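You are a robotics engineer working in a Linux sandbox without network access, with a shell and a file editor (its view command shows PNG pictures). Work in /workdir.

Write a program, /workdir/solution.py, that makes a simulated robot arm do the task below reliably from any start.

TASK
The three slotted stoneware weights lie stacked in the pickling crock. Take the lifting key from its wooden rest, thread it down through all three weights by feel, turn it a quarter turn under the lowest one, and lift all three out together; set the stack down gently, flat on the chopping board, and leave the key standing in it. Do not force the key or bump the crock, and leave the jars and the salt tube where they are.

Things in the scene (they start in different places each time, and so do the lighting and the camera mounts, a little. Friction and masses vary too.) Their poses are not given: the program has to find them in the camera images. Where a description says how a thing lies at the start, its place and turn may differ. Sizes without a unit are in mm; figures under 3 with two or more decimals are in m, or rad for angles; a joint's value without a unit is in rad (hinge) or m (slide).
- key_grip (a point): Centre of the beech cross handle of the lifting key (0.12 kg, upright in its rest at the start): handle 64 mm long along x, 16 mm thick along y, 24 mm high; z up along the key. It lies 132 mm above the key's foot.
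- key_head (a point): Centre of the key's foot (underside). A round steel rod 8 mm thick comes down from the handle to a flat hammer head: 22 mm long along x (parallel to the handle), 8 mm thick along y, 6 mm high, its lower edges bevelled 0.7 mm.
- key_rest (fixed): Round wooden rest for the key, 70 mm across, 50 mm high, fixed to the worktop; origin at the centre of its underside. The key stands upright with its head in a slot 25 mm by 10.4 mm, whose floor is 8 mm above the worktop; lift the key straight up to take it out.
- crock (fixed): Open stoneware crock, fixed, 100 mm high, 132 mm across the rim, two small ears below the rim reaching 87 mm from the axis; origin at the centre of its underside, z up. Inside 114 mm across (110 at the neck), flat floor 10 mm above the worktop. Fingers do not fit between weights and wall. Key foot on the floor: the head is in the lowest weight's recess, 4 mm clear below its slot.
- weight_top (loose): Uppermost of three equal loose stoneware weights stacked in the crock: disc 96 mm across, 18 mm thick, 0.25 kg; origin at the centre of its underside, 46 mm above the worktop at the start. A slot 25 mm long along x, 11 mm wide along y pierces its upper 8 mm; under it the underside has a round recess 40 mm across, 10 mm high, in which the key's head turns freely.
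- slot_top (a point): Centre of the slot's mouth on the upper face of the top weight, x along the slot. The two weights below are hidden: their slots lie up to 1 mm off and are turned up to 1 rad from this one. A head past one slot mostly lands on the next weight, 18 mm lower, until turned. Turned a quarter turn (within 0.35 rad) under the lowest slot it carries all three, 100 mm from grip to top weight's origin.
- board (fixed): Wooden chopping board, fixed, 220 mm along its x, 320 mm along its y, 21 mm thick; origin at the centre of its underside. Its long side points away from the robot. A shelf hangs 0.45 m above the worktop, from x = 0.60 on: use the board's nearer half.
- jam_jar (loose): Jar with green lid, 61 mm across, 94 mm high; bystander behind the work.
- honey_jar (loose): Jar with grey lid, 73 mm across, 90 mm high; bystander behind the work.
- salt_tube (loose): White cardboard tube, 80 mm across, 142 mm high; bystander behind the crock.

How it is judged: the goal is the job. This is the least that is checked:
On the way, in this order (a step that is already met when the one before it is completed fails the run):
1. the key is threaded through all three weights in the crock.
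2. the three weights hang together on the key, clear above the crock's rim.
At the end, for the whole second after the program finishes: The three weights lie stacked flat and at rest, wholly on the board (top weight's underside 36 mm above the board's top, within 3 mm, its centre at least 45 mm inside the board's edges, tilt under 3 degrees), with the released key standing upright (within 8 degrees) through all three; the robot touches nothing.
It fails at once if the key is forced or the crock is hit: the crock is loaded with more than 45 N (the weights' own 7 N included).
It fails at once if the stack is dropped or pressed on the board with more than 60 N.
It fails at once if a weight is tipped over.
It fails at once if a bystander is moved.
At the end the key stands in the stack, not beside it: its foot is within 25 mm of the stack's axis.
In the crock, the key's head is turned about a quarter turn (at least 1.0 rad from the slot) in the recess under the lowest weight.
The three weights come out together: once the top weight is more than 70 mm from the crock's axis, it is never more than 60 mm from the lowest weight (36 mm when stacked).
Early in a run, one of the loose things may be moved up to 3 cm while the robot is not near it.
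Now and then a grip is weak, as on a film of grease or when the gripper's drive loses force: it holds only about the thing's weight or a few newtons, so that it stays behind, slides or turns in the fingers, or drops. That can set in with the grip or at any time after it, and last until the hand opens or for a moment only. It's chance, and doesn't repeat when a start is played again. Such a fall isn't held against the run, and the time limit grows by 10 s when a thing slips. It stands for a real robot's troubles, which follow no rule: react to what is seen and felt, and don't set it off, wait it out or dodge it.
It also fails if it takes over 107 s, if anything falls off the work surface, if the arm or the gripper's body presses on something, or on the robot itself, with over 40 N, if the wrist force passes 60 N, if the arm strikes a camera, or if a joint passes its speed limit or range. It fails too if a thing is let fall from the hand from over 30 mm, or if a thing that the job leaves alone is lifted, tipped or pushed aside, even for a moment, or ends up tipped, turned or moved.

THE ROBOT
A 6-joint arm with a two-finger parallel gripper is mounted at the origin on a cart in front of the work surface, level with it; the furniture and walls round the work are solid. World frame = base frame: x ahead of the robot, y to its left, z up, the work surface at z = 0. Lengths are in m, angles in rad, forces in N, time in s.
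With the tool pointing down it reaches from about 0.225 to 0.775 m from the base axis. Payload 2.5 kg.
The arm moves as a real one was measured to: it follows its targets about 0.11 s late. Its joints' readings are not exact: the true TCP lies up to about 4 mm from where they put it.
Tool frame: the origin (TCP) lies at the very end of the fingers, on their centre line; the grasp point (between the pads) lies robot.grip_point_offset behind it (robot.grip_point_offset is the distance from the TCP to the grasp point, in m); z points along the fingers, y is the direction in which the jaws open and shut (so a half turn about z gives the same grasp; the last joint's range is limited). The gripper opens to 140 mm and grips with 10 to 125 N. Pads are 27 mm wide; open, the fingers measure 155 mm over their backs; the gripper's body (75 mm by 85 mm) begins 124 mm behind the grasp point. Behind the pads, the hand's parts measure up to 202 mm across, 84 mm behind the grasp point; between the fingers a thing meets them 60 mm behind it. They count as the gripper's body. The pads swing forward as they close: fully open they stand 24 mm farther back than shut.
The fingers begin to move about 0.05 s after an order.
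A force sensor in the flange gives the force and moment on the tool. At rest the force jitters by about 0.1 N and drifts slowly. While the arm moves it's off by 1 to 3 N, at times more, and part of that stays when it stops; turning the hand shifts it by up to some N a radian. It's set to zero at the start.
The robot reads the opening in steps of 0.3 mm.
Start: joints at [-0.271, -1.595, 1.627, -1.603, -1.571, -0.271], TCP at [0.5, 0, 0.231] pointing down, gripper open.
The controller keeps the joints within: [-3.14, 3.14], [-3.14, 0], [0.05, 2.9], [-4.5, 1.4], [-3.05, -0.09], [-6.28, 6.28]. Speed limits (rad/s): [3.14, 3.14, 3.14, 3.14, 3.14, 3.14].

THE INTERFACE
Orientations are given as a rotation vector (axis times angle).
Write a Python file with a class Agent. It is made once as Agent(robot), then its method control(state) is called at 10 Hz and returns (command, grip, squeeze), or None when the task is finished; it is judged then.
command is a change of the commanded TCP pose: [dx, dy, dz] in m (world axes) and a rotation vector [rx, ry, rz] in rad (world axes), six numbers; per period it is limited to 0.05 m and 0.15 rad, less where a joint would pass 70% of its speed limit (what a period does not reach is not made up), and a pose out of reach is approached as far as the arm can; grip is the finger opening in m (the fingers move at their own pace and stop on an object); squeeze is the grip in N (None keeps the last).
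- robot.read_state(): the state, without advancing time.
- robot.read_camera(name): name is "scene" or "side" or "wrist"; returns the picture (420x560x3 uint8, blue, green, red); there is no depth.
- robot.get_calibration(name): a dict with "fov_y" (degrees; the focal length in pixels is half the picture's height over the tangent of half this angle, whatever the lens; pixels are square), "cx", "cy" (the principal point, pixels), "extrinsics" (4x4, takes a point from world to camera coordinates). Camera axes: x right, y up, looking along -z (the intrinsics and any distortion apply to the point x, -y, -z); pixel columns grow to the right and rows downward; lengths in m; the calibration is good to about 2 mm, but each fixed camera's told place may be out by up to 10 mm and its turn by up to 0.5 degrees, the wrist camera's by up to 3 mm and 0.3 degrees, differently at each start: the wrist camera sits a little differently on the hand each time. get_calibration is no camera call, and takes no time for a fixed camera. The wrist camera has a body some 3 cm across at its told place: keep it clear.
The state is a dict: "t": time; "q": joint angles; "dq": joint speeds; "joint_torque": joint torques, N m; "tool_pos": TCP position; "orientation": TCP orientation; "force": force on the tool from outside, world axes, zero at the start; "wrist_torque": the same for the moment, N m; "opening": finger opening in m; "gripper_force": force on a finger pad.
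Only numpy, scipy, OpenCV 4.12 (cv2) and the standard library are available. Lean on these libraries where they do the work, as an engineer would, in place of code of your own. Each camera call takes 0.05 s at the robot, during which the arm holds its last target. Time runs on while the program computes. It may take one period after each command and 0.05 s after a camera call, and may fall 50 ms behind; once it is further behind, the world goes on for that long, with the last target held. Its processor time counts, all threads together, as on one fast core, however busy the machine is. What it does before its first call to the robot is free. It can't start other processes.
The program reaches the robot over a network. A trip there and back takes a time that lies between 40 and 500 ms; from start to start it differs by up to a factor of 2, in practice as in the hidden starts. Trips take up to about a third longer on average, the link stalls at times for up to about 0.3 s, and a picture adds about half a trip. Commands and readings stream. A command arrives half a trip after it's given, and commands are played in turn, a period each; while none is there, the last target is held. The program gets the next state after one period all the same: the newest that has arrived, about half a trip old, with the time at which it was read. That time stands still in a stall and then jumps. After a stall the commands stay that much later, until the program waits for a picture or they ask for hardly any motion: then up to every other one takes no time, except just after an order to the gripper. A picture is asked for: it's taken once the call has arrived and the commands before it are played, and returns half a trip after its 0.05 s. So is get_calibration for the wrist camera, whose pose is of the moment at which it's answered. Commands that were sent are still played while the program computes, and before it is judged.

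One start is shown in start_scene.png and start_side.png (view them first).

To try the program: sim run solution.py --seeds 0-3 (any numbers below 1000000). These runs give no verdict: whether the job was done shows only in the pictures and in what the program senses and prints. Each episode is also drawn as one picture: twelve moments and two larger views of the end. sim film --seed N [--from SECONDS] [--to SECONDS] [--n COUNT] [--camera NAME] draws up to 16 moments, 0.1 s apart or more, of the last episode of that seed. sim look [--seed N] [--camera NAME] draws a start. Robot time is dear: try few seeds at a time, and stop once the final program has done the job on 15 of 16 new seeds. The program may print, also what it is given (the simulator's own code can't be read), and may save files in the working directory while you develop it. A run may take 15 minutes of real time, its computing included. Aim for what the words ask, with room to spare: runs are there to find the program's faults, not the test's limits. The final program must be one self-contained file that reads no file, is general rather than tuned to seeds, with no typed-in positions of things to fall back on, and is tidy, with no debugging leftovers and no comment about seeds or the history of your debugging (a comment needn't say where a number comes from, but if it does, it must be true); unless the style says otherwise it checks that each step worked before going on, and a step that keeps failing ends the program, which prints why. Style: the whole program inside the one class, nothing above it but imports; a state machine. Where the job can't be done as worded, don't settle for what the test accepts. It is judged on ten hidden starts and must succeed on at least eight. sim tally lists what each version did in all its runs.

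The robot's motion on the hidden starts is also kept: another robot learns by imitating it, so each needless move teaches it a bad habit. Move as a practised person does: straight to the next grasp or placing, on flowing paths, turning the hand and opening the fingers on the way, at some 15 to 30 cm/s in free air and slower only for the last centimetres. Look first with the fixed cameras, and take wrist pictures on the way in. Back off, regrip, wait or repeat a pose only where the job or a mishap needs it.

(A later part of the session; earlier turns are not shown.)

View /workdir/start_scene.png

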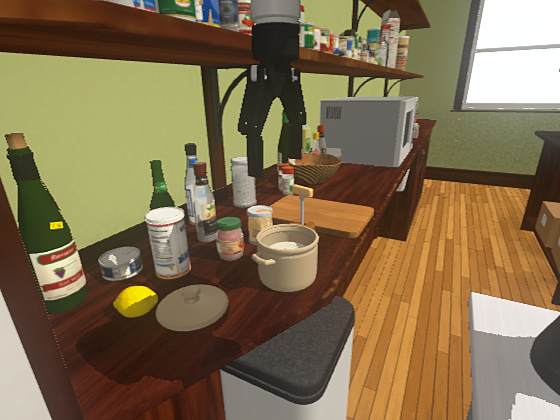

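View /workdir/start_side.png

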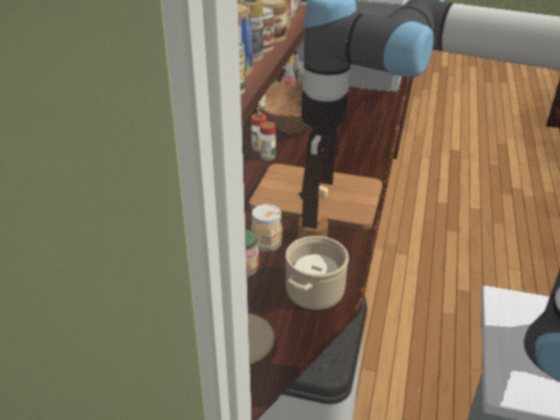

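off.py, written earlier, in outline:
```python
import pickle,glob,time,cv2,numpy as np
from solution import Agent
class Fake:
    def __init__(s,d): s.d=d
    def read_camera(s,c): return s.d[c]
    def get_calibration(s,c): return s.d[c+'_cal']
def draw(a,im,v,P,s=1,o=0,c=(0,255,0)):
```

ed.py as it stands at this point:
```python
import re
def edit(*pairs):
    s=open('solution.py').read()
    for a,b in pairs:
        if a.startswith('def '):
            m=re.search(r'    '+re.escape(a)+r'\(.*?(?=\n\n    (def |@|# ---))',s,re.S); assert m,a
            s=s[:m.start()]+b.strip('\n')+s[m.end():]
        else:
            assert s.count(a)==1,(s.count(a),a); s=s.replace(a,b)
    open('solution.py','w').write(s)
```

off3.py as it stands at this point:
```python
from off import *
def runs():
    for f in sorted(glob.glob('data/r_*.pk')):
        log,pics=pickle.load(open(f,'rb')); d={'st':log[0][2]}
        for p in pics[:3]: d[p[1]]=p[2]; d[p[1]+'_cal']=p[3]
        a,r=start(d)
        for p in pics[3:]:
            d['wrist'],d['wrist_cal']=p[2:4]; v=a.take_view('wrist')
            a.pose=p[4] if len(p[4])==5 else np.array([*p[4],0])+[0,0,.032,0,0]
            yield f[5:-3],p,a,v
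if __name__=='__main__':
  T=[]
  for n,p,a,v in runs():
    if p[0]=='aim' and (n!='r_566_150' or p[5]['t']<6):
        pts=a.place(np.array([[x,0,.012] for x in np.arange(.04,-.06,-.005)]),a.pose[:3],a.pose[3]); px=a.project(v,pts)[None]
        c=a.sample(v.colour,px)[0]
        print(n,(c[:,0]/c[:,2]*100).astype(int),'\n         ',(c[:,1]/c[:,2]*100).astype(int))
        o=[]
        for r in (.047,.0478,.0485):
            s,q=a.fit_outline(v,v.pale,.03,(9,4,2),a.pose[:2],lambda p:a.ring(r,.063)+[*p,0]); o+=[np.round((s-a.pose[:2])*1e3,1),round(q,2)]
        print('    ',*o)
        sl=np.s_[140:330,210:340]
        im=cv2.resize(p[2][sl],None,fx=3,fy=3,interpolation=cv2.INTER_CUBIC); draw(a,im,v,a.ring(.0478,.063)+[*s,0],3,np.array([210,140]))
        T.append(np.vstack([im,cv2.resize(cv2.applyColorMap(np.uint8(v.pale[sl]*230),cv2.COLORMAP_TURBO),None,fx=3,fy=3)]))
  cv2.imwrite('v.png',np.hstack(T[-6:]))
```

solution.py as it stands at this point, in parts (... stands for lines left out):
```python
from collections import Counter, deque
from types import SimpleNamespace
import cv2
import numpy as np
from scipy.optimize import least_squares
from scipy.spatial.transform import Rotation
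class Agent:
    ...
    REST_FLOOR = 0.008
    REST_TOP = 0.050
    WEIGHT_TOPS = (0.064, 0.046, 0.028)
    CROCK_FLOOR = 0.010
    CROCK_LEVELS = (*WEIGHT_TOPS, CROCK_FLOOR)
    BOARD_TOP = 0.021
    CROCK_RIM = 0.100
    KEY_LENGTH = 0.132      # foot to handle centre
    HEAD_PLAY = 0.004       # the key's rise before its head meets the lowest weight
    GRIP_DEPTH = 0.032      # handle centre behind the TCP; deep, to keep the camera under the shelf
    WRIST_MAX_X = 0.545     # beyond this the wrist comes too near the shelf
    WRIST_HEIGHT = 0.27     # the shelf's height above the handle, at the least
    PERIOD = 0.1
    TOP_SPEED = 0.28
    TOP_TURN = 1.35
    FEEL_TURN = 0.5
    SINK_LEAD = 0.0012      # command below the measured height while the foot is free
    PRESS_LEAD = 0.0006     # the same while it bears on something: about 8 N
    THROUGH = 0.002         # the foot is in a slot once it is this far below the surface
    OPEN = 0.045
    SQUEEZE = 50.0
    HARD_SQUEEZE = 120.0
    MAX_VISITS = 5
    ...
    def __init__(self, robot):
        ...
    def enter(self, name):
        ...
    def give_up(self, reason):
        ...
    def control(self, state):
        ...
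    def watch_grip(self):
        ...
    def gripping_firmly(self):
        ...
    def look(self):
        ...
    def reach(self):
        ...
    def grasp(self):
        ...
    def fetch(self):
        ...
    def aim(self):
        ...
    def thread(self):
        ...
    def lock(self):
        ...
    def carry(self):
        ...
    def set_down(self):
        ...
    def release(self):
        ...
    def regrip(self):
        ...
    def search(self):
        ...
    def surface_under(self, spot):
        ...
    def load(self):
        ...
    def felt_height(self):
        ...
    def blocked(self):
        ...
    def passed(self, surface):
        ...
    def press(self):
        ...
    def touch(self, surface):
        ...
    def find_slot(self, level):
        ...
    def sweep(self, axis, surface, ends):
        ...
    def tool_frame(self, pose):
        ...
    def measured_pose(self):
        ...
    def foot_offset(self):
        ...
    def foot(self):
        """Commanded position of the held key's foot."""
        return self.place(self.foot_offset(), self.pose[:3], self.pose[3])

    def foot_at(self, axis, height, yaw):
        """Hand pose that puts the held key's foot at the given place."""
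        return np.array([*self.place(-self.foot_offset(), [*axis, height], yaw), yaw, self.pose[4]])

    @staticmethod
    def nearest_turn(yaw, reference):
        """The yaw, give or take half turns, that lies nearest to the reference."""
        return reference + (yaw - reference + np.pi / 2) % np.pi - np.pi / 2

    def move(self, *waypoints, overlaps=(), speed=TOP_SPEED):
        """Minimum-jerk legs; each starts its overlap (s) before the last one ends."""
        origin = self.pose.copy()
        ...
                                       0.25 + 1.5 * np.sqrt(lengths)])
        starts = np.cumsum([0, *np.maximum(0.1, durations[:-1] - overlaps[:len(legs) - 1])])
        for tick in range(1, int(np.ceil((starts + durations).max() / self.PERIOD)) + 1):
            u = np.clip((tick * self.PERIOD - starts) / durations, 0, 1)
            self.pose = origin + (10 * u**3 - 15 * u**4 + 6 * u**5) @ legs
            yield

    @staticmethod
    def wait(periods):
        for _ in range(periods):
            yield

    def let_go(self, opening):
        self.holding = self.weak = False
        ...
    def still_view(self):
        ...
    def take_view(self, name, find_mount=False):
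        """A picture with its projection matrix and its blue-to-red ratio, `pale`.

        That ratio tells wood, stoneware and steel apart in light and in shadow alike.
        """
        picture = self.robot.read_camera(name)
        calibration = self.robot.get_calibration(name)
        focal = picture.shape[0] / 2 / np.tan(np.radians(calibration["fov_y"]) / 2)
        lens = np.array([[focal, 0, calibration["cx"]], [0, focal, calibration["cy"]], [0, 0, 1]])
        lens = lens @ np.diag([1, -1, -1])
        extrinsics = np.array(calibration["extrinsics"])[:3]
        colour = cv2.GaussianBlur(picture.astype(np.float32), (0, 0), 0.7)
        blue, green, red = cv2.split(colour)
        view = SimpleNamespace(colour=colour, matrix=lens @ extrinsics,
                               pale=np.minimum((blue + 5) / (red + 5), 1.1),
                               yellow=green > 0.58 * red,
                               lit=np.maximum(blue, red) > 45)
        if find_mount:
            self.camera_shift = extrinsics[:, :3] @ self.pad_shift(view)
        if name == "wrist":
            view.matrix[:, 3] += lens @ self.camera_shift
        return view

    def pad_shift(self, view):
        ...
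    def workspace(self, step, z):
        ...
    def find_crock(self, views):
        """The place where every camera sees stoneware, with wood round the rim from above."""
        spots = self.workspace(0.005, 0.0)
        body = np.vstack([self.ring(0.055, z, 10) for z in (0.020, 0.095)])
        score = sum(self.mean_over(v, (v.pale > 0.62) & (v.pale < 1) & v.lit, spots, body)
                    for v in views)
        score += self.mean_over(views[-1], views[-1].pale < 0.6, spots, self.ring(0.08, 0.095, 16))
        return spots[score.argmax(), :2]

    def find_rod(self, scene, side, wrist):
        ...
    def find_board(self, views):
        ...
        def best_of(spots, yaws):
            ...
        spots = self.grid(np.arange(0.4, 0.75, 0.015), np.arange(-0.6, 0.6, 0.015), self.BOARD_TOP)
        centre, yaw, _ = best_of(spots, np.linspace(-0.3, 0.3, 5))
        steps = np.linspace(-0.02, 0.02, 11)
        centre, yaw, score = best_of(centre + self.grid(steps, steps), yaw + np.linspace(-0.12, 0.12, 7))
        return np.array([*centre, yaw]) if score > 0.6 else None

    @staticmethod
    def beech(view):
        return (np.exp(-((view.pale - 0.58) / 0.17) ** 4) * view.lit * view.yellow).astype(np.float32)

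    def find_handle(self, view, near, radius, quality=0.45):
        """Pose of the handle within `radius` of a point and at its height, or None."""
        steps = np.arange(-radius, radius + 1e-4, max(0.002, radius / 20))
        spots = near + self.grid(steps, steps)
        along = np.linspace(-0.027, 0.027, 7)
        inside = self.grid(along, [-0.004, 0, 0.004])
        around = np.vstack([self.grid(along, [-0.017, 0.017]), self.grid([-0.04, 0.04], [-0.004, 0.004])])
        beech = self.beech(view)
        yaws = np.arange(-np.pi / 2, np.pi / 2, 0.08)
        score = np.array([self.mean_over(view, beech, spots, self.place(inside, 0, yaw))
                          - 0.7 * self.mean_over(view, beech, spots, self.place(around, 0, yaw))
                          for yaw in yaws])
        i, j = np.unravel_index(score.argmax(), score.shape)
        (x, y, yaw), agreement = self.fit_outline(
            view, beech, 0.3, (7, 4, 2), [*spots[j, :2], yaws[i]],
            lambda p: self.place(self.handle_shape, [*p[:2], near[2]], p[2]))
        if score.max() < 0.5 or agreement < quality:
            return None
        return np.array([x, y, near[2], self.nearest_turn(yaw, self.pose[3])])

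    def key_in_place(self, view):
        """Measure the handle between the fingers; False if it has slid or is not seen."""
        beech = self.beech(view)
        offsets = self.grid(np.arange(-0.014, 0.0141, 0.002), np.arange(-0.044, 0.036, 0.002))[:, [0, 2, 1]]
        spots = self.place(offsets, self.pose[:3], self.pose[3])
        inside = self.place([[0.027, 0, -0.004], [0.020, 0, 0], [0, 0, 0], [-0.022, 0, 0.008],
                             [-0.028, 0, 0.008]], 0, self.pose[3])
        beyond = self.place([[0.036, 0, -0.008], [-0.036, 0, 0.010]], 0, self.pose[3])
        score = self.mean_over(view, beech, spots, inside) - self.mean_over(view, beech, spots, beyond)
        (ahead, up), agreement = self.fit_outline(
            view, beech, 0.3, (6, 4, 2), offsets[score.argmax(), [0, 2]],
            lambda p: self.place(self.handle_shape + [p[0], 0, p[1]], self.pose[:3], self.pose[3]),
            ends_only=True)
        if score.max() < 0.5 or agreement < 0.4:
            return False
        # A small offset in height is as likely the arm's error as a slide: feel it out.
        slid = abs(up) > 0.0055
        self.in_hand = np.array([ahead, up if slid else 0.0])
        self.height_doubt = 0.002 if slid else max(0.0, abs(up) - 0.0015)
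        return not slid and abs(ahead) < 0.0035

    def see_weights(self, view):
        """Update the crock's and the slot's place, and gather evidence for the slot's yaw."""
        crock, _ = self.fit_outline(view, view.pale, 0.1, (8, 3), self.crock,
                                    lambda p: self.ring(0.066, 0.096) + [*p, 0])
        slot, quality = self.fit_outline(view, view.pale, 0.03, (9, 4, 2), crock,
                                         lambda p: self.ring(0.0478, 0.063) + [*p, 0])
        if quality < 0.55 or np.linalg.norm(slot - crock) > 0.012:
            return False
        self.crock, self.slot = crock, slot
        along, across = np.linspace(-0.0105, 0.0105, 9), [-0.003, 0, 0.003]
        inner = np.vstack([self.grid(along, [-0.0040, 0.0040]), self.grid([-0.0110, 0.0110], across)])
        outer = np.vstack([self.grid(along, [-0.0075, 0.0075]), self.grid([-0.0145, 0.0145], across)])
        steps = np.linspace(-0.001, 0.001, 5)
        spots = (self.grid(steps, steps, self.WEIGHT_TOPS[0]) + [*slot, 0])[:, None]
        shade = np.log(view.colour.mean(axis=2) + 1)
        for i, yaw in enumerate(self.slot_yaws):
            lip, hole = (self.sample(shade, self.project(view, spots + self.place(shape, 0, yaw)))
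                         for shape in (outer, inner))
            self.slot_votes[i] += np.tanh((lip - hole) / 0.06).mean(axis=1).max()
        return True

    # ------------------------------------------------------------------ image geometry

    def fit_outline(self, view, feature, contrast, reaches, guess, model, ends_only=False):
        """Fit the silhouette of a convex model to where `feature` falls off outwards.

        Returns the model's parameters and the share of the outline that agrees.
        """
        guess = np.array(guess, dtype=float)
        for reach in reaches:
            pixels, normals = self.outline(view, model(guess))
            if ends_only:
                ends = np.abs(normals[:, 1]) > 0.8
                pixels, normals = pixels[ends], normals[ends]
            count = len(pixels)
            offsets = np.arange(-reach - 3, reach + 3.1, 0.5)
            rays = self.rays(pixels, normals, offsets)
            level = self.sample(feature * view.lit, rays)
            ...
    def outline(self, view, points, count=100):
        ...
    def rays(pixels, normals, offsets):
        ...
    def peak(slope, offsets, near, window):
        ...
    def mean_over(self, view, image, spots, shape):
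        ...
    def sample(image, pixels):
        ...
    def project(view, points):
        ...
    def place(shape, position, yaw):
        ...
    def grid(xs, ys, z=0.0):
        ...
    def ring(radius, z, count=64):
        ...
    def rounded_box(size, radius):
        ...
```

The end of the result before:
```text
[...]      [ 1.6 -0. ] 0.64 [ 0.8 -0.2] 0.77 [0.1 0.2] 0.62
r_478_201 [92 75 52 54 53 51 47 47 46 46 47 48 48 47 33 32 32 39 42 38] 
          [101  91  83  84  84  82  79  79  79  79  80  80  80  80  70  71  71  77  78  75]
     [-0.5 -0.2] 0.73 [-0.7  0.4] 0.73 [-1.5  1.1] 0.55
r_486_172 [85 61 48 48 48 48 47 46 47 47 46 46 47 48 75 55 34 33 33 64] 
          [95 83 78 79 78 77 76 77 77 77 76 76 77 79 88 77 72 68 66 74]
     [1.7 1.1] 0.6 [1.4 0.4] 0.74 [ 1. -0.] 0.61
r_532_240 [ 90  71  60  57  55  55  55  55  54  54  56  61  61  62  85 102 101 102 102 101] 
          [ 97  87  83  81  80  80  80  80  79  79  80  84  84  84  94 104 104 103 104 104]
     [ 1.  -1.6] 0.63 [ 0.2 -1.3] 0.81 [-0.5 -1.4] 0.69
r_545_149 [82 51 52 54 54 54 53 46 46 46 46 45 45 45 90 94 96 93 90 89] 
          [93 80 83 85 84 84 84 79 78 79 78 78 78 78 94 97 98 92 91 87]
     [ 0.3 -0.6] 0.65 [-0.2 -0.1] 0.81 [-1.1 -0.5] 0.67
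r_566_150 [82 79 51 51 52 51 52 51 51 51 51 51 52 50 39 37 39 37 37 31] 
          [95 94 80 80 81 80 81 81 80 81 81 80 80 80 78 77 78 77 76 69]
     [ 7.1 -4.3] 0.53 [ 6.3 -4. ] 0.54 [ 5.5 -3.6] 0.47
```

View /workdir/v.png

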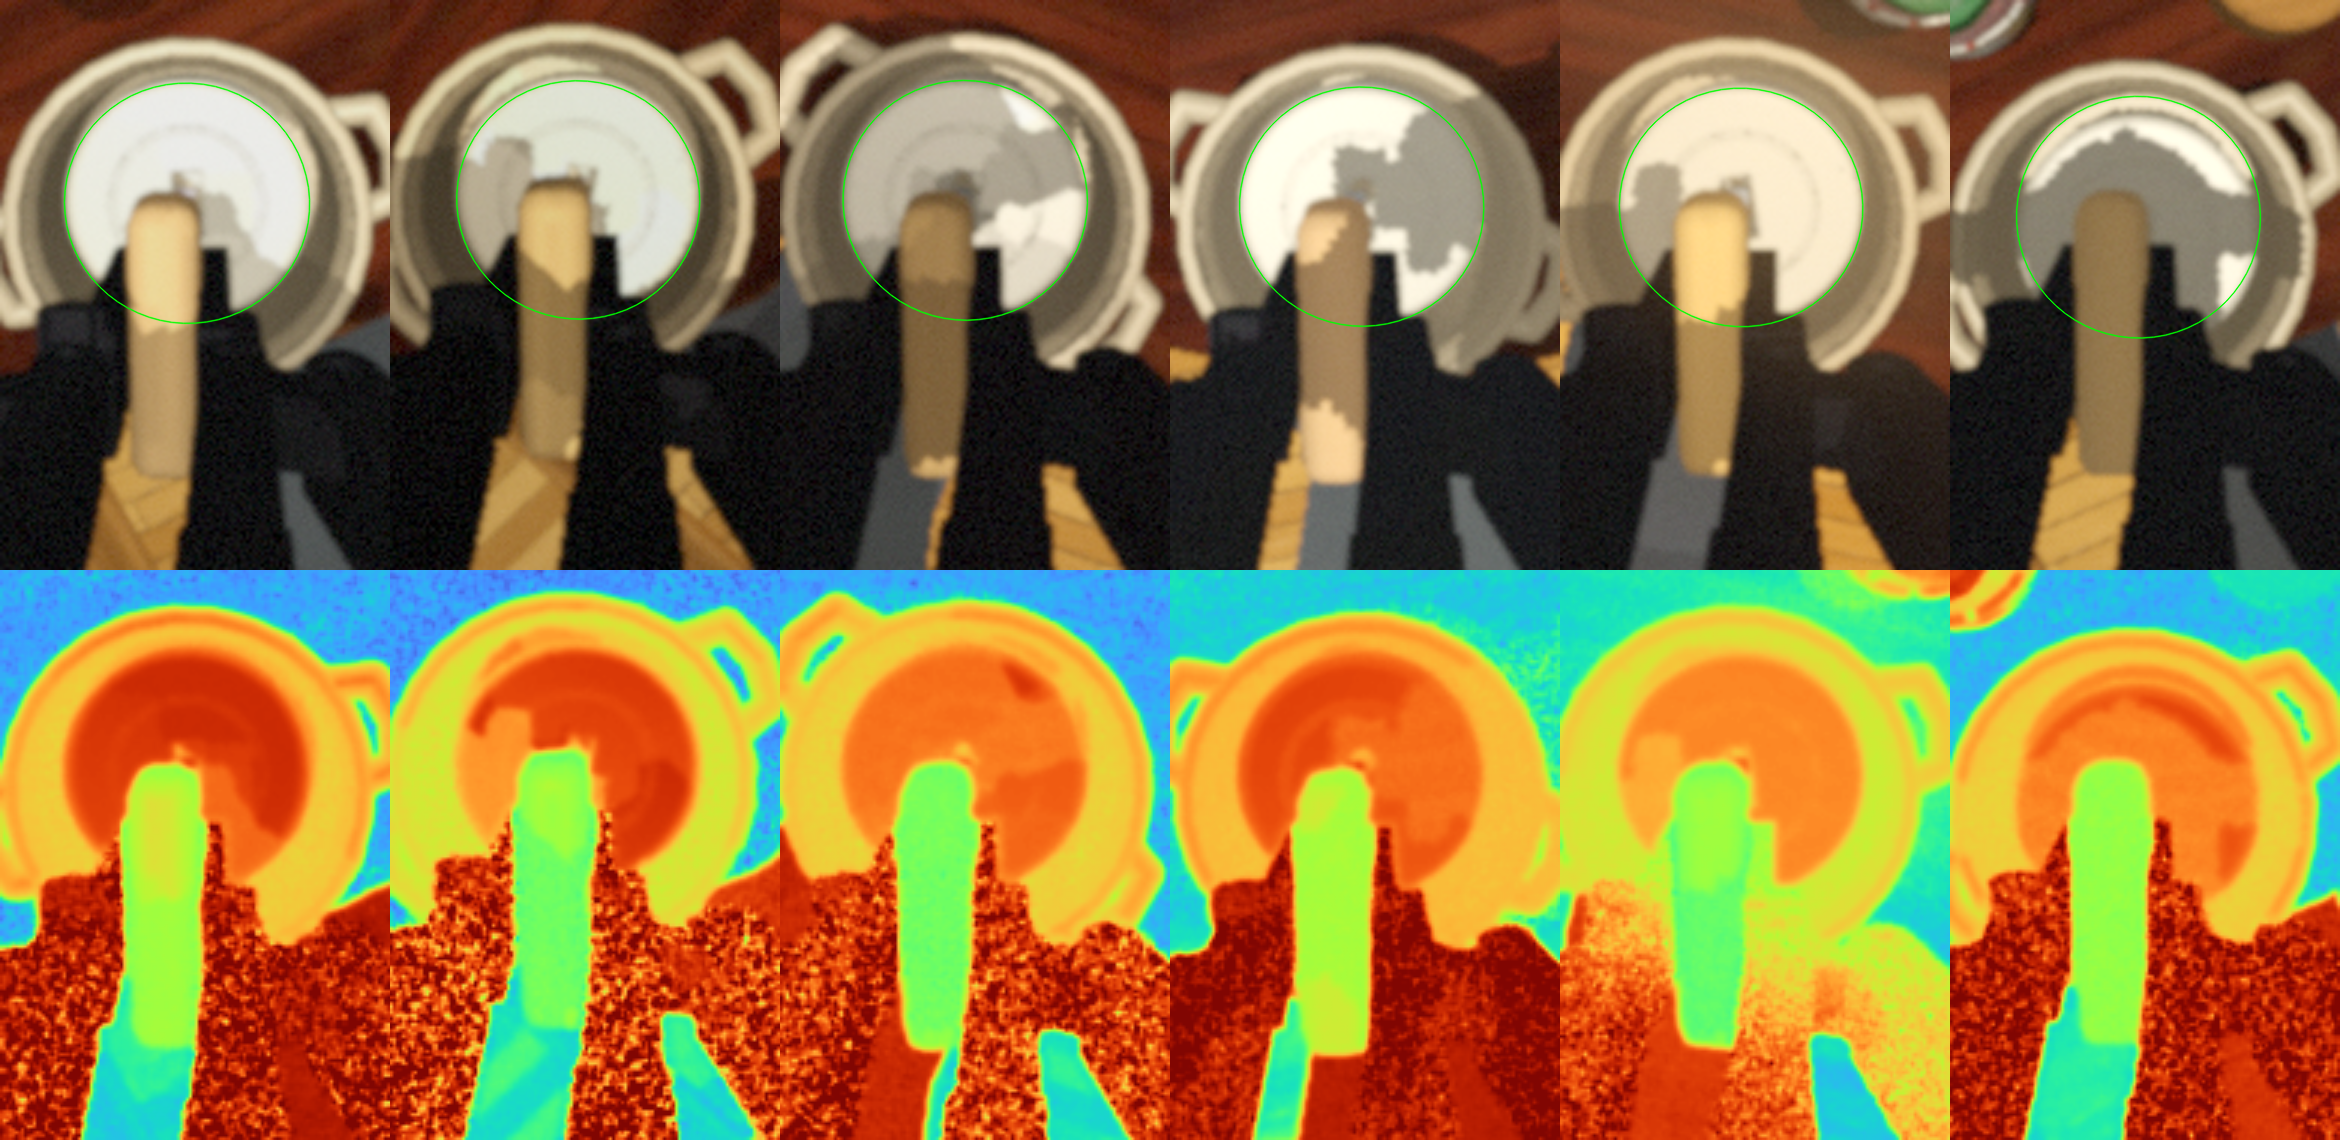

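```bash
cd /workdir; cat > t7.py <<'E'
from off import *
log,pics=pickle.load(open('data/r_566_150.pk','rb')); d={'st':log[0][2]}
for p in pics[:3]: d[p[1]]=p[2]; d[p[1]+'_cal']=p[3]
a,r=start(d); print(a.crock,a.slot); c0=a.crock.copy(); T=[]
for p in pics[2:5]:
    d['wrist'],d['wrist_cal']=p[2:4]; v=a.take_view('wrist'); print(p[4],a.see_weights(v),a.crock,a.slot)
    g=np.linspace(.08,-.08,640); G=np.stack([*np.meshgrid(g,g,indexing='ij'),np.zeros((640,640))],-1)+[*c0,.063]
    T.append(np.vstack([a.sample(v.colour,a.project(v,G)).astype(np.uint8),cv2.applyColorMap(np.uint8(np.clip((a.sample(v.pale,a.project(v,G))-.6)*600,0,255)),cv2.COLORMAP_TURBO)]))
    for y in (320,960): cv2.circle(T[-1],(320,y),192,(0,255,0),1)
cv2.imwrite('v.png',np.hstack(T))
E
python3 t7.py
```

View /workdir/v.png

```text
[ 0.4876 -0.0471] [ 0.4862 -0.0478]
[ 0.5     0.      0.2632 -0.      0.    ] True [ 0.4876 -0.047 ] [ 0.4862 -0.0478]
[ 0.5667 -0.1485  0.196  -0.2289  0.0826] False [ 0.4876 -0.047 ] [ 0.4862 -0.0478]
[ 0.4862 -0.0478  0.21   -0.4189  0.0826] False [ 0.4876 -0.047 ] [ 0.4862 -0.0478]
```

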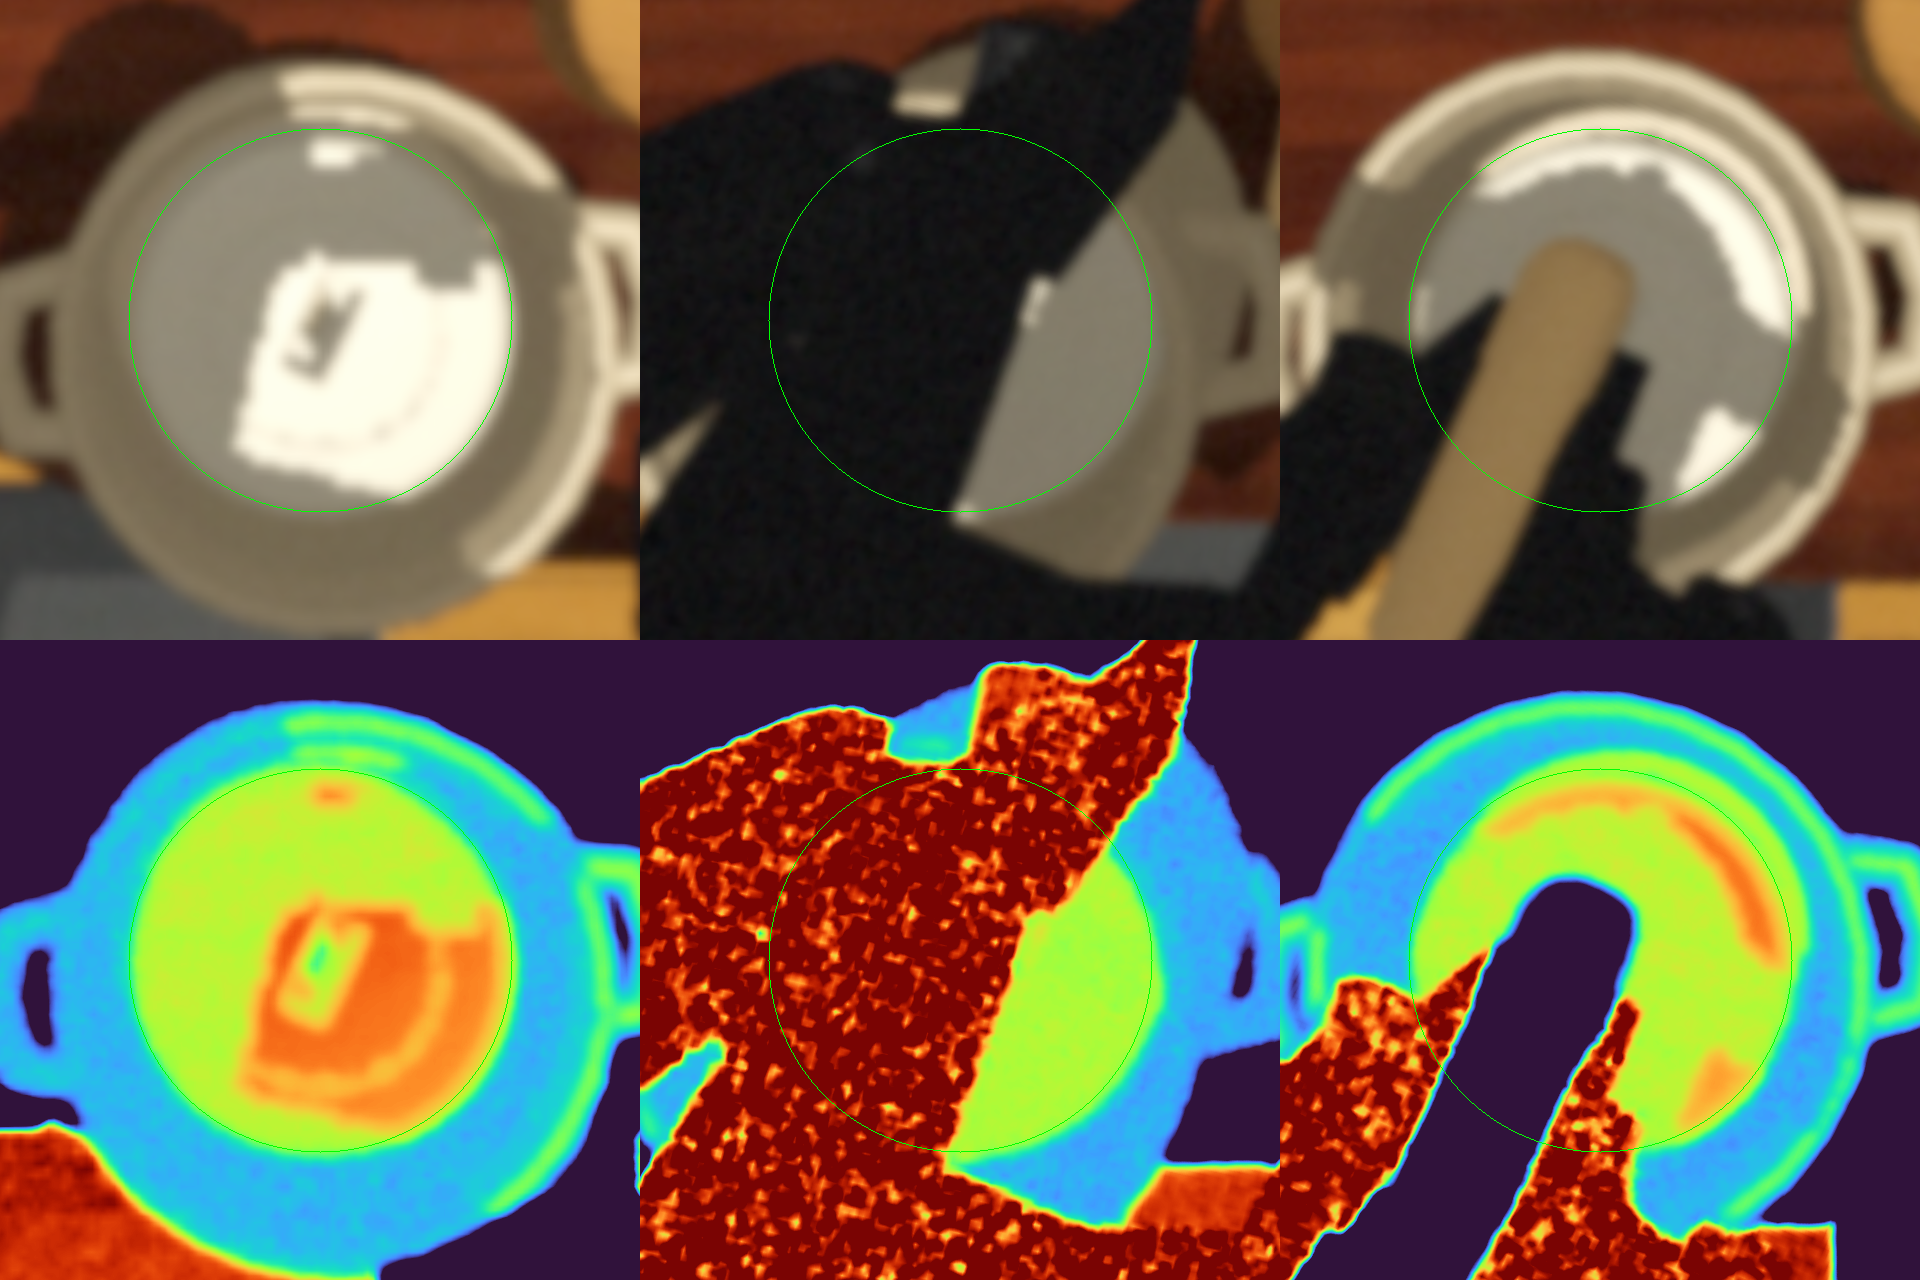

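```bash
cd /workdir; cat > t8.py <<'E'
from off import *
B=np.arange(50,260,20)
for d in pickle.load(open('starts.pk','rb'))[:12]:
    a,r=start(d); v=a.take_view('wrist')
    out=[]
    for P in (np.vstack([a.ring(r,.1,200) for r in (.048,.052,.056,.06,.063)])+[*a.crock,0],np.vstack([a.ring(r,.064,200) for r in (.02,.025,.035,.04)])+[*a.slot,0]):
        px=a.project(v,P)[None]; R=a.sample(v.colour[...,2],px)[0]; p=a.sample(v.pale,px)[0]
        out.append(' '.join('%2d'%(100*np.median(p[abs(R-b)<10])) if (abs(R-b)<10).sum()>5 else '--' for b in B))
    print(' | '.join(out))
print(B)
E
python3 t8.py
```

```text
-- -- 69 69 70 70 71 73 74 76 87 | -- -- -- -- -- -- 82 83 85 86 86
-- -- -- 70 71 71 72 76 77 77 -- | -- -- -- -- -- 83 84 85 86 88 92
-- -- -- -- 63 64 65 67 69 71 81 | -- -- -- -- -- -- -- 76 78 80 82
-- -- -- 70 73 74 74 75 77 79 91 | -- -- -- -- -- -- 86 87 88 89 90
-- -- 69 69 70 71 72 74 76 78 -- | -- -- -- -- -- -- 84 85 87 87 88
-- -- 65 64 65 67 69 73 74 76 -- | -- -- -- -- -- -- 80 81 82 95 --
-- -- 70 70 71 72 73 77 77 92 -- | -- -- -- -- -- -- -- -- -- 97 --
-- -- 70 69 69 70 71 73 75 -- -- | -- -- -- -- -- -- 82 85 87 90 --
-- -- -- 72 72 72 72 74 75 80 -- | -- -- -- -- -- -- -- -- -- 93 92
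-- -- 61 61 61 63 64 74 72 75 -- | -- -- -- -- -- -- 74 76 77 96 92
-- -- -- -- 66 67 68 69 71 73 78 | -- -- -- -- -- -- -- 80 82 84 92
-- -- -- 69 70 71 72 73 74 75 -- | -- -- -- -- -- -- -- 84 85 86 87
[ 50  70  90 110 130 150 170 190 210 230 250]
```

```bash
cd /workdir; cat > e3.py <<'E'
from ed import edit
edit(
('''        """A picture with its projection matrix and its blue-to-red ratio, `pale`.

        That ratio tells wood, stoneware and steel apart in light and in shadow alike.
''','''        """A picture with its projection matrix and its blue-to-red ratio, `pale`.

        That ratio tells wood, stoneware and steel apart in light and in shadow alike,
        once the washing out of bright pixels is allowed for.
'''),
('''        view = SimpleNamespace(colour=colour, matrix=lens @ extrinsics,
                               pale=np.minimum((blue + 5) / (red + 5), 1.1),
''','''        washed_out = np.interp(red, [130, 210, 255], [1.0, 1.06, 1.14]).astype(np.float32)
        view = SimpleNamespace(colour=colour, matrix=lens @ extrinsics,
                               pale=np.minimum((blue + 5) / (red + 5) / washed_out, 1.1),
'''),
("(v.pale > 0.62) & (v.pale < 1)","(v.pale > 0.56) & (v.pale < 1)"),
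("views[-1].pale < 0.6,","views[-1].pale < 0.54,"),
("    @staticmethod\n    def beech(view):","    def beech(view):"),
("def beech",'''
    def beech(self, view, on_handle=None):
        """How like the handle each pixel is; sharper when given points that lie on it."""
        tint, width = 0.54, 0.14
        if on_handle is not None:
            tint = np.median(self.sample(view.pale, self.project(view, on_handle)[None])) + 0.015
            width = 0.085
        return (np.exp(-((view.pale - tint) / width) ** 4) * view.lit * view.yellow).astype(np.float32)
'''),
("            view, beech, 0.3, (7, 4, 2), [*spots[j, :2], yaws[i]],","            view, self.beech(view, self.place(inside, spots[j], yaws[i])), 0.3, (6, 4, 2),\n            [*spots[j, :2], yaws[i]],"),
("def key_in_place",'''
    def key_in_place(self, view):
        """Measure the handle between the fingers; False if it has slid or is not seen."""
        def from_hand(points):
            return self.place(points, self.pose[:3], self.pose[3])

        beech = self.beech(view, from_hand(self.grid(np.linspace(-0.010, 0.016, 14), [0, 0.002], 0.012)))
        offsets = self.grid(np.arange(-0.012, 0.0121, 0.001), np.arange(-0.044, 0.036, 0.002))[:, [0, 2, 1]]
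        inside = [[0.028, 0, -0.006], [0.015, 0, 0], [-0.015, 0, 0.008], [-0.028, 0, 0.009]]
        beyond = [[0.035, 0, -0.008], [0.038, 0, -0.008], [-0.034, 0, 0.010], [-0.037, 0, 0.010]]
        likeness = [self.mean_over(view, beech, from_hand(offsets), self.place(shape, 0, self.pose[3]))
                    for shape in (inside, beyond)]
        score = likeness[0] - likeness[1] - 10 * np.abs(offsets[:, 0])
        (ahead, up), agreement = self.fit_outline(
            view, beech, 0.3, (3, 2), offsets[score.argmax(), [0, 2]],
            lambda p: from_hand(self.handle_shape + [p[0], 0, p[1]]), ends_only=True)
        if score.max() < 0.5 or agreement < 0.4:
            return False
        # A small offset in height is as likely the arm's error as a slide: feel it out.
        slid = abs(up) > 0.0055
        self.in_hand = np.array([ahead, up if slid else 0.0])
        self.height_doubt = 0.003 if slid else max(0.0, abs(up) - 0.0015)
        return not slid and abs(ahead) < 0.0035
'''),
("def see_weights",'''
    def see_weights(self, view):
        """Update the crock's and the slot's place, and gather evidence for the slot's yaw."""
        crock, rim_agreement = self.fit_outline(view, view.pale, 0.1, (8, 3), self.crock,
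                                                lambda p: self.ring(0.066, 0.096) + [*p, 0])
        steps = np.arange(-0.009, 0.0091, 0.001)
        spots = self.grid(steps, steps) + [*crock, 0]
        inner, outer = (self.project(view, spots[:, None] + self.ring(radius, 0.063))
                        for radius in (0.0455, 0.0500))
        stoneware = view.lit & (view.pale > 0.58)
        fall = np.tanh((self.sample(view.pale, inner) - self.sample(view.pale, outer)) / 0.08)
        score = (fall * self.sample(stoneware, inner) * self.sample(stoneware, outer)).mean(axis=1)
        slot, agreement = self.fit_outline(view, view.pale, 0.03, (2, 1), spots[score.argmax(), :2],
                                           lambda p: self.ring(0.0478, 0.063) + [*p, 0])
        if min(agreement, rim_agreement) < 0.4:
            return False
        self.crock, self.slot = crock, slot
        self.vote_on_slot_yaw(view)
        return True

    def vote_on_slot_yaw(self, view):
        """Score each yaw by how much of the slot's outline is darker inside than out."""
        along, across = np.linspace(-0.0105, 0.0105, 9), [-0.003, 0, 0.003]
        inner = np.vstack([self.grid(along, [-0.0040, 0.0040]), self.grid([-0.0110, 0.0110], across)])
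        outer = np.vstack([self.grid(along, [-0.0075, 0.0075]), self.grid([-0.0145, 0.0145], across)])
        steps = np.linspace(-0.001, 0.001, 5)
        spots = (self.grid(steps, steps, self.WEIGHT_TOPS[0]) + [*self.slot, 0])[:, None]
        shade = np.log(view.colour.mean(axis=2) + 1)
        for i, yaw in enumerate(self.slot_yaws):
            lip, hole = (self.sample(shade, self.project(view, spots + self.place(shape, 0, yaw)))
                         for shape in (outer, inner))
            self.slot_votes[i] += np.tanh((lip - hole) / 0.06).mean(axis=1).max()
'''),
)
E
python3 e3.py; cat > off4.py <<'E'
from off3 import *
fo=Agent.fit_outline; Q=[]
def f(s,*a,**k):
    r=fo(s,*a,**k); Q.append(r); return r
Agent.fit_outline=f
for n,p,a,v in runs():
    Q.clear()
    if p[0] in('aim','regrip'):
        r=a.key_in_place(v); print(n,p[0],r,np.round(Q[-1][0]*1e3,1),round(Q[-1][1],2),end=' ')
    if p[0] in('aim','reach'):
        c,s=a.crock.copy(),a.slot.copy(); r=a.see_weights(v); print(n if p[0]=='reach' else '',r,'dcrock',np.round((Q[-2][0]-c)*1e3,1),'doff',np.round((Q[-1][0]-Q[-2][0]-s+c)*1e3,1),Q[-2][1],Q[-1][1],a.slot_yaws[a.slot_votes.argmax()].round(2),end=' '); a.crock,a.slot=c,s
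    if p[0]=='reach': print('key',a.find_handle(v,np.array([*a.pose[:2],.14]),.018),Q[-1][1],end='')
    if p[0]=='release': print(n,'rel',a.find_handle(v,np.array([*a.pose[:2],.153]),.024),a.pose[:2],Q[-1][1],end='')
    print()
for d in pickle.load(open('starts.pk','rb')):
    Q.clear(); a,r=start(d); print(r,a.key,np.round((a.slot-a.crock)*1e3,1),[q[1].item() for q in Q],a.board,a.slot_yaws[a.slot_votes.argmax()].round(2))
E
python3 off4.py
```

```text
r_443_194 True dcrock [-1.   1.9] doff [-0.5 -1.4] 0.63 0.89 -1.19 key None 0.39
r_443_194 aim True [-0.4 -1.4] 0.88  True dcrock [0.2 0.1] doff [-0.1 -0.8] 0.6 0.8 -1.15 
r_443_194 rel [ 0.5076 -0.3946  0.153   0.4276] [ 0.5083 -0.3924] 0.76
r_446_187 True dcrock [-0.5  0.8] doff [-0.3 -1.6] 0.58 0.84 -1.26 key [ 0.446  -0.187   0.14   -0.2904] 0.93
r_446_187 aim True [ 0. -0.] 0.82  True dcrock [-0.6  0.3] doff [-0.4 -0.5] 0.64 0.79 -1.22 
r_446_187 rel [ 0.4733 -0.3419  0.153  -0.132 ] [ 0.4731 -0.341 ] 0.85
r_452_195 True dcrock [-0.6  1.5] doff [-0.3 -1.1] 0.6 0.83 -0.42 key [ 0.4514 -0.1951  0.14   -0.1291] 0.61
r_452_195 aim True [-0.7 -3.1] 1.0  True dcrock [-0.1  0.1] doff [ 0.2 -0.1] 0.57 0.76 -0.35 
r_452_195 regrip True [-0.8 -3.7] 1.0 
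r_452_195 regrip True [-0.  0.] 0.47 

r_478_201 False dcrock [-0.1  0.2] doff [ 0.2 -0.5] 0.16 0.28 -0.8 key [ 0.478  -0.2007  0.14   -0.6907] 0.54
r_478_201 aim True [-0.5 -4.1] 0.94  True dcrock [-0.2  0.1] doff [-0.4  0.3] 0.58 0.73 -0.07 
r_478_201 rel [ 0.5017 -0.3875  0.153   0.1885] [ 0.5009 -0.387 ] 0.86
r_486_172 True dcrock [-0.8 -0. ] doff [-0.2 -0.6] 0.58 0.99 0.38 key [ 0.4863 -0.1724  0.14    0.5091] 0.79
r_486_172 aim True [-0.2 -0.6] 0.88  True dcrock [-0.  -0.2] doff [0.5 0.1] 0.53 0.84 0.42 
r_486_172 rel [ 0.5113 -0.3456  0.153  -1.5908] [ 0.5111 -0.3452] 0.79
r_532_240 False dcrock [-1.4  1.6] doff [-0.4 -2.5] 0.32 0.49 -0.21 key [ 0.5324 -0.2405  0.14   -0.1547] 0.89
r_532_240 aim True [-0.6 -1.8] 1.0  True dcrock [-0.  -0.4] doff [ 0.4 -0.9] 0.58 0.81 -0.21 
r_532_240 rel [ 0.4839 -0.4047  0.153   0.5881] [ 0.4843 -0.4034] 0.49
r_545_149 False dcrock [-0.7  0.4] doff [ 0.  -0.8] 0.31 0.41 0.24 key [ 0.5463 -0.1499  0.14   -0.1235] 0.73
r_545_149 regrip False [ -1.8 -39. ] 0.94 
r_545_149 regrip False [ 0.4 33.7] 0.94 

r_545_149 False dcrock [-0.7  0.5] doff [-0.1 -0.8] 0.33 0.44 0.24 key [ 0.5461 -0.1501  0.14   -0.1623] 0.7
r_545_149 aim True [0. 0.] 0.47  True dcrock [-0.1 -0.2] doff [0. 0.] 0.59 0.81 0.56 
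r_545_149 rel [ 0.4996 -0.3804  0.153  -0.9399] [ 0.4984 -0.3782] 0.82
r_566_150 False dcrock [ 3.7 -2.8] doff [-5.   2.2] 0.08 0.32 -0.42 key [ 0.5663 -0.1501  0.14   -0.2157] 0.98
r_566_150 aim True [-0.3 -3.3] 0.94  True dcrock [-1.1 -0.3] doff [ 1.  -0.6] 0.56 0.6 -0.52 
r_566_150 aim True [-0.3 -3.3] 0.89  True dcrock [-1.1 -0.3] doff [ 1.2 -0.7] 0.56 0.59 -0.52 
r_566_150 aim True [-0.3 -3.3] 0.94  True dcrock [-1.1 -0.3] doff [ 1.  -0.6] 0.56 0.59 0.14 
r_566_150 aim True [ 0. -0.] 0.56  True dcrock [-1.1 -0.3] doff [ 1.1 -0.7] 0.57 0.6 0.17 
r_566_150 aim True [ 0. -0.] 0.56  True dcrock [-1.1 -0.3] doff [ 1.  -0.5] 0.56 0.61 0.1 
reach [ 0.447  -0.1886  0.14   -0.1295] [1.  0.6] [0.29, 0.62, 0.98] [ 0.558 -0.341  0.021  0.   ] -1.26
reach [ 0.5669 -0.1481  0.14   -0.1525] [-1.4 -0.6] [0.58, 0.53, 0.93] [ 0.576 -0.326  0.021  0.   ] -0.42
reach [ 0.5469 -0.1487  0.14   -0.0678] [ 0.4 -0.9] [0.92, 0.62, 0.94] [ 0.584 -0.379  0.021  0.   ] 0.24
reach [ 0.5337 -0.237   0.14   -0.1576] [2.4 1.6] [0.83, 0.68, 0.98] [ 0.569 -0.401  0.021  0.07 ] -0.21
reach [ 0.4873 -0.1726  0.14    0.5852] [-0.1  1.6] [0.62, 0.63, 0.92] [ 0.591 -0.342  0.021  0.04 ] 0.38
reach [ 0.4793 -0.2004  0.14   -0.7241] [-2. -0.] [0.81, 0.72, 0.89] [ 0.58  -0.375  0.021  0.15 ] -0.8
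reach [ 0.4538 -0.1945  0.14   -0.1714] [2.1 0.4] [0.72, 0.66, 1.0] [ 0.588 -0.386  0.021  0.15 ] -0.42
reach [ 0.4435 -0.1952  0.14    0.0274] [ 0.3 -0.4] [0.39, 0.81, 0.95] [ 0.588 -0.386  0.021  0.08 ] -1.19
reach [ 0.5033 -0.2042  0.14    0.4601] [0.4 2. ] [0.59, 0.78, 1.0] [ 0.572 -0.368  0.021  0.   ] 0.98
reach [ 0.4695 -0.1443  0.14    0.43  ] [1.7 0.1] [0.28, 0.61, 0.94] [ 0.603 -0.323  0.021  0.   ] 0.42
reach [ 0.4798 -0.2244  0.14    0.6513] [-0.4 -1.1] [0.59, 0.83, 0.93] [ 0.565 -0.405  0.021 -0.04 ] 0.28
reach [ 0.4474 -0.1807  0.14    0.245 ] [-0.6  2. ] [0.4, 0.59, 0.99] [ 0.58  -0.368  0.021  0.03 ] -1.12
reach [ 0.5381 -0.1665  0.14   -0.2882] [-0.8 -0.7] [0.94, 0.61, 0.9] [ 0.557 -0.292  0.021  0.19 ] -0.87
reach [ 0.4745 -0.1468  0.14   -0.1708] [-0.1  1.9] [0.33, 0.69, 0.99] [ 0.58  -0.33   0.021  0.04 ] -1.01
reach [ 0.5293 -0.194   0.14   -0.2795] [0.5 1.1] [0.91, 0.79, 0.96] [ 0.591 -0.371  0.021  0.   ] 0.77
reach [ 0.5625 -0.2278  0.14    0.8275] [-0.8 -1.4] [0.84, 0.66, 0.99] [ 0.557 -0.386  0.021  0.   ] -0.84
reach [ 0.461  -0.1748  0.14   -0.3722] [ 0.8 -2. ] [0.73, 0.63, 1.0] [ 0.565 -0.322  0.021  0.04 ] 0.35
reach [ 0.4676 -0.1783  0.14   -0.372 ] [-1.  -0.1] [0.49, 0.82, 0.88] [ 0.607 -0.375  0.021  0.   ] 0.0
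reach [ 0.5303 -0.1999  0.14    0.1961] [ 2.8 -0.3] [0.73, 0.57, 0.8] [ 0.58  -0.356  0.021  0.   ] -0.35
reach [ 0.5339 -0.218   0.14    0.6354] [0.4 0.9] [0.7, 0.52, 0.93] [ 0.576 -0.386  0.021  0.04 ] -0.42
```

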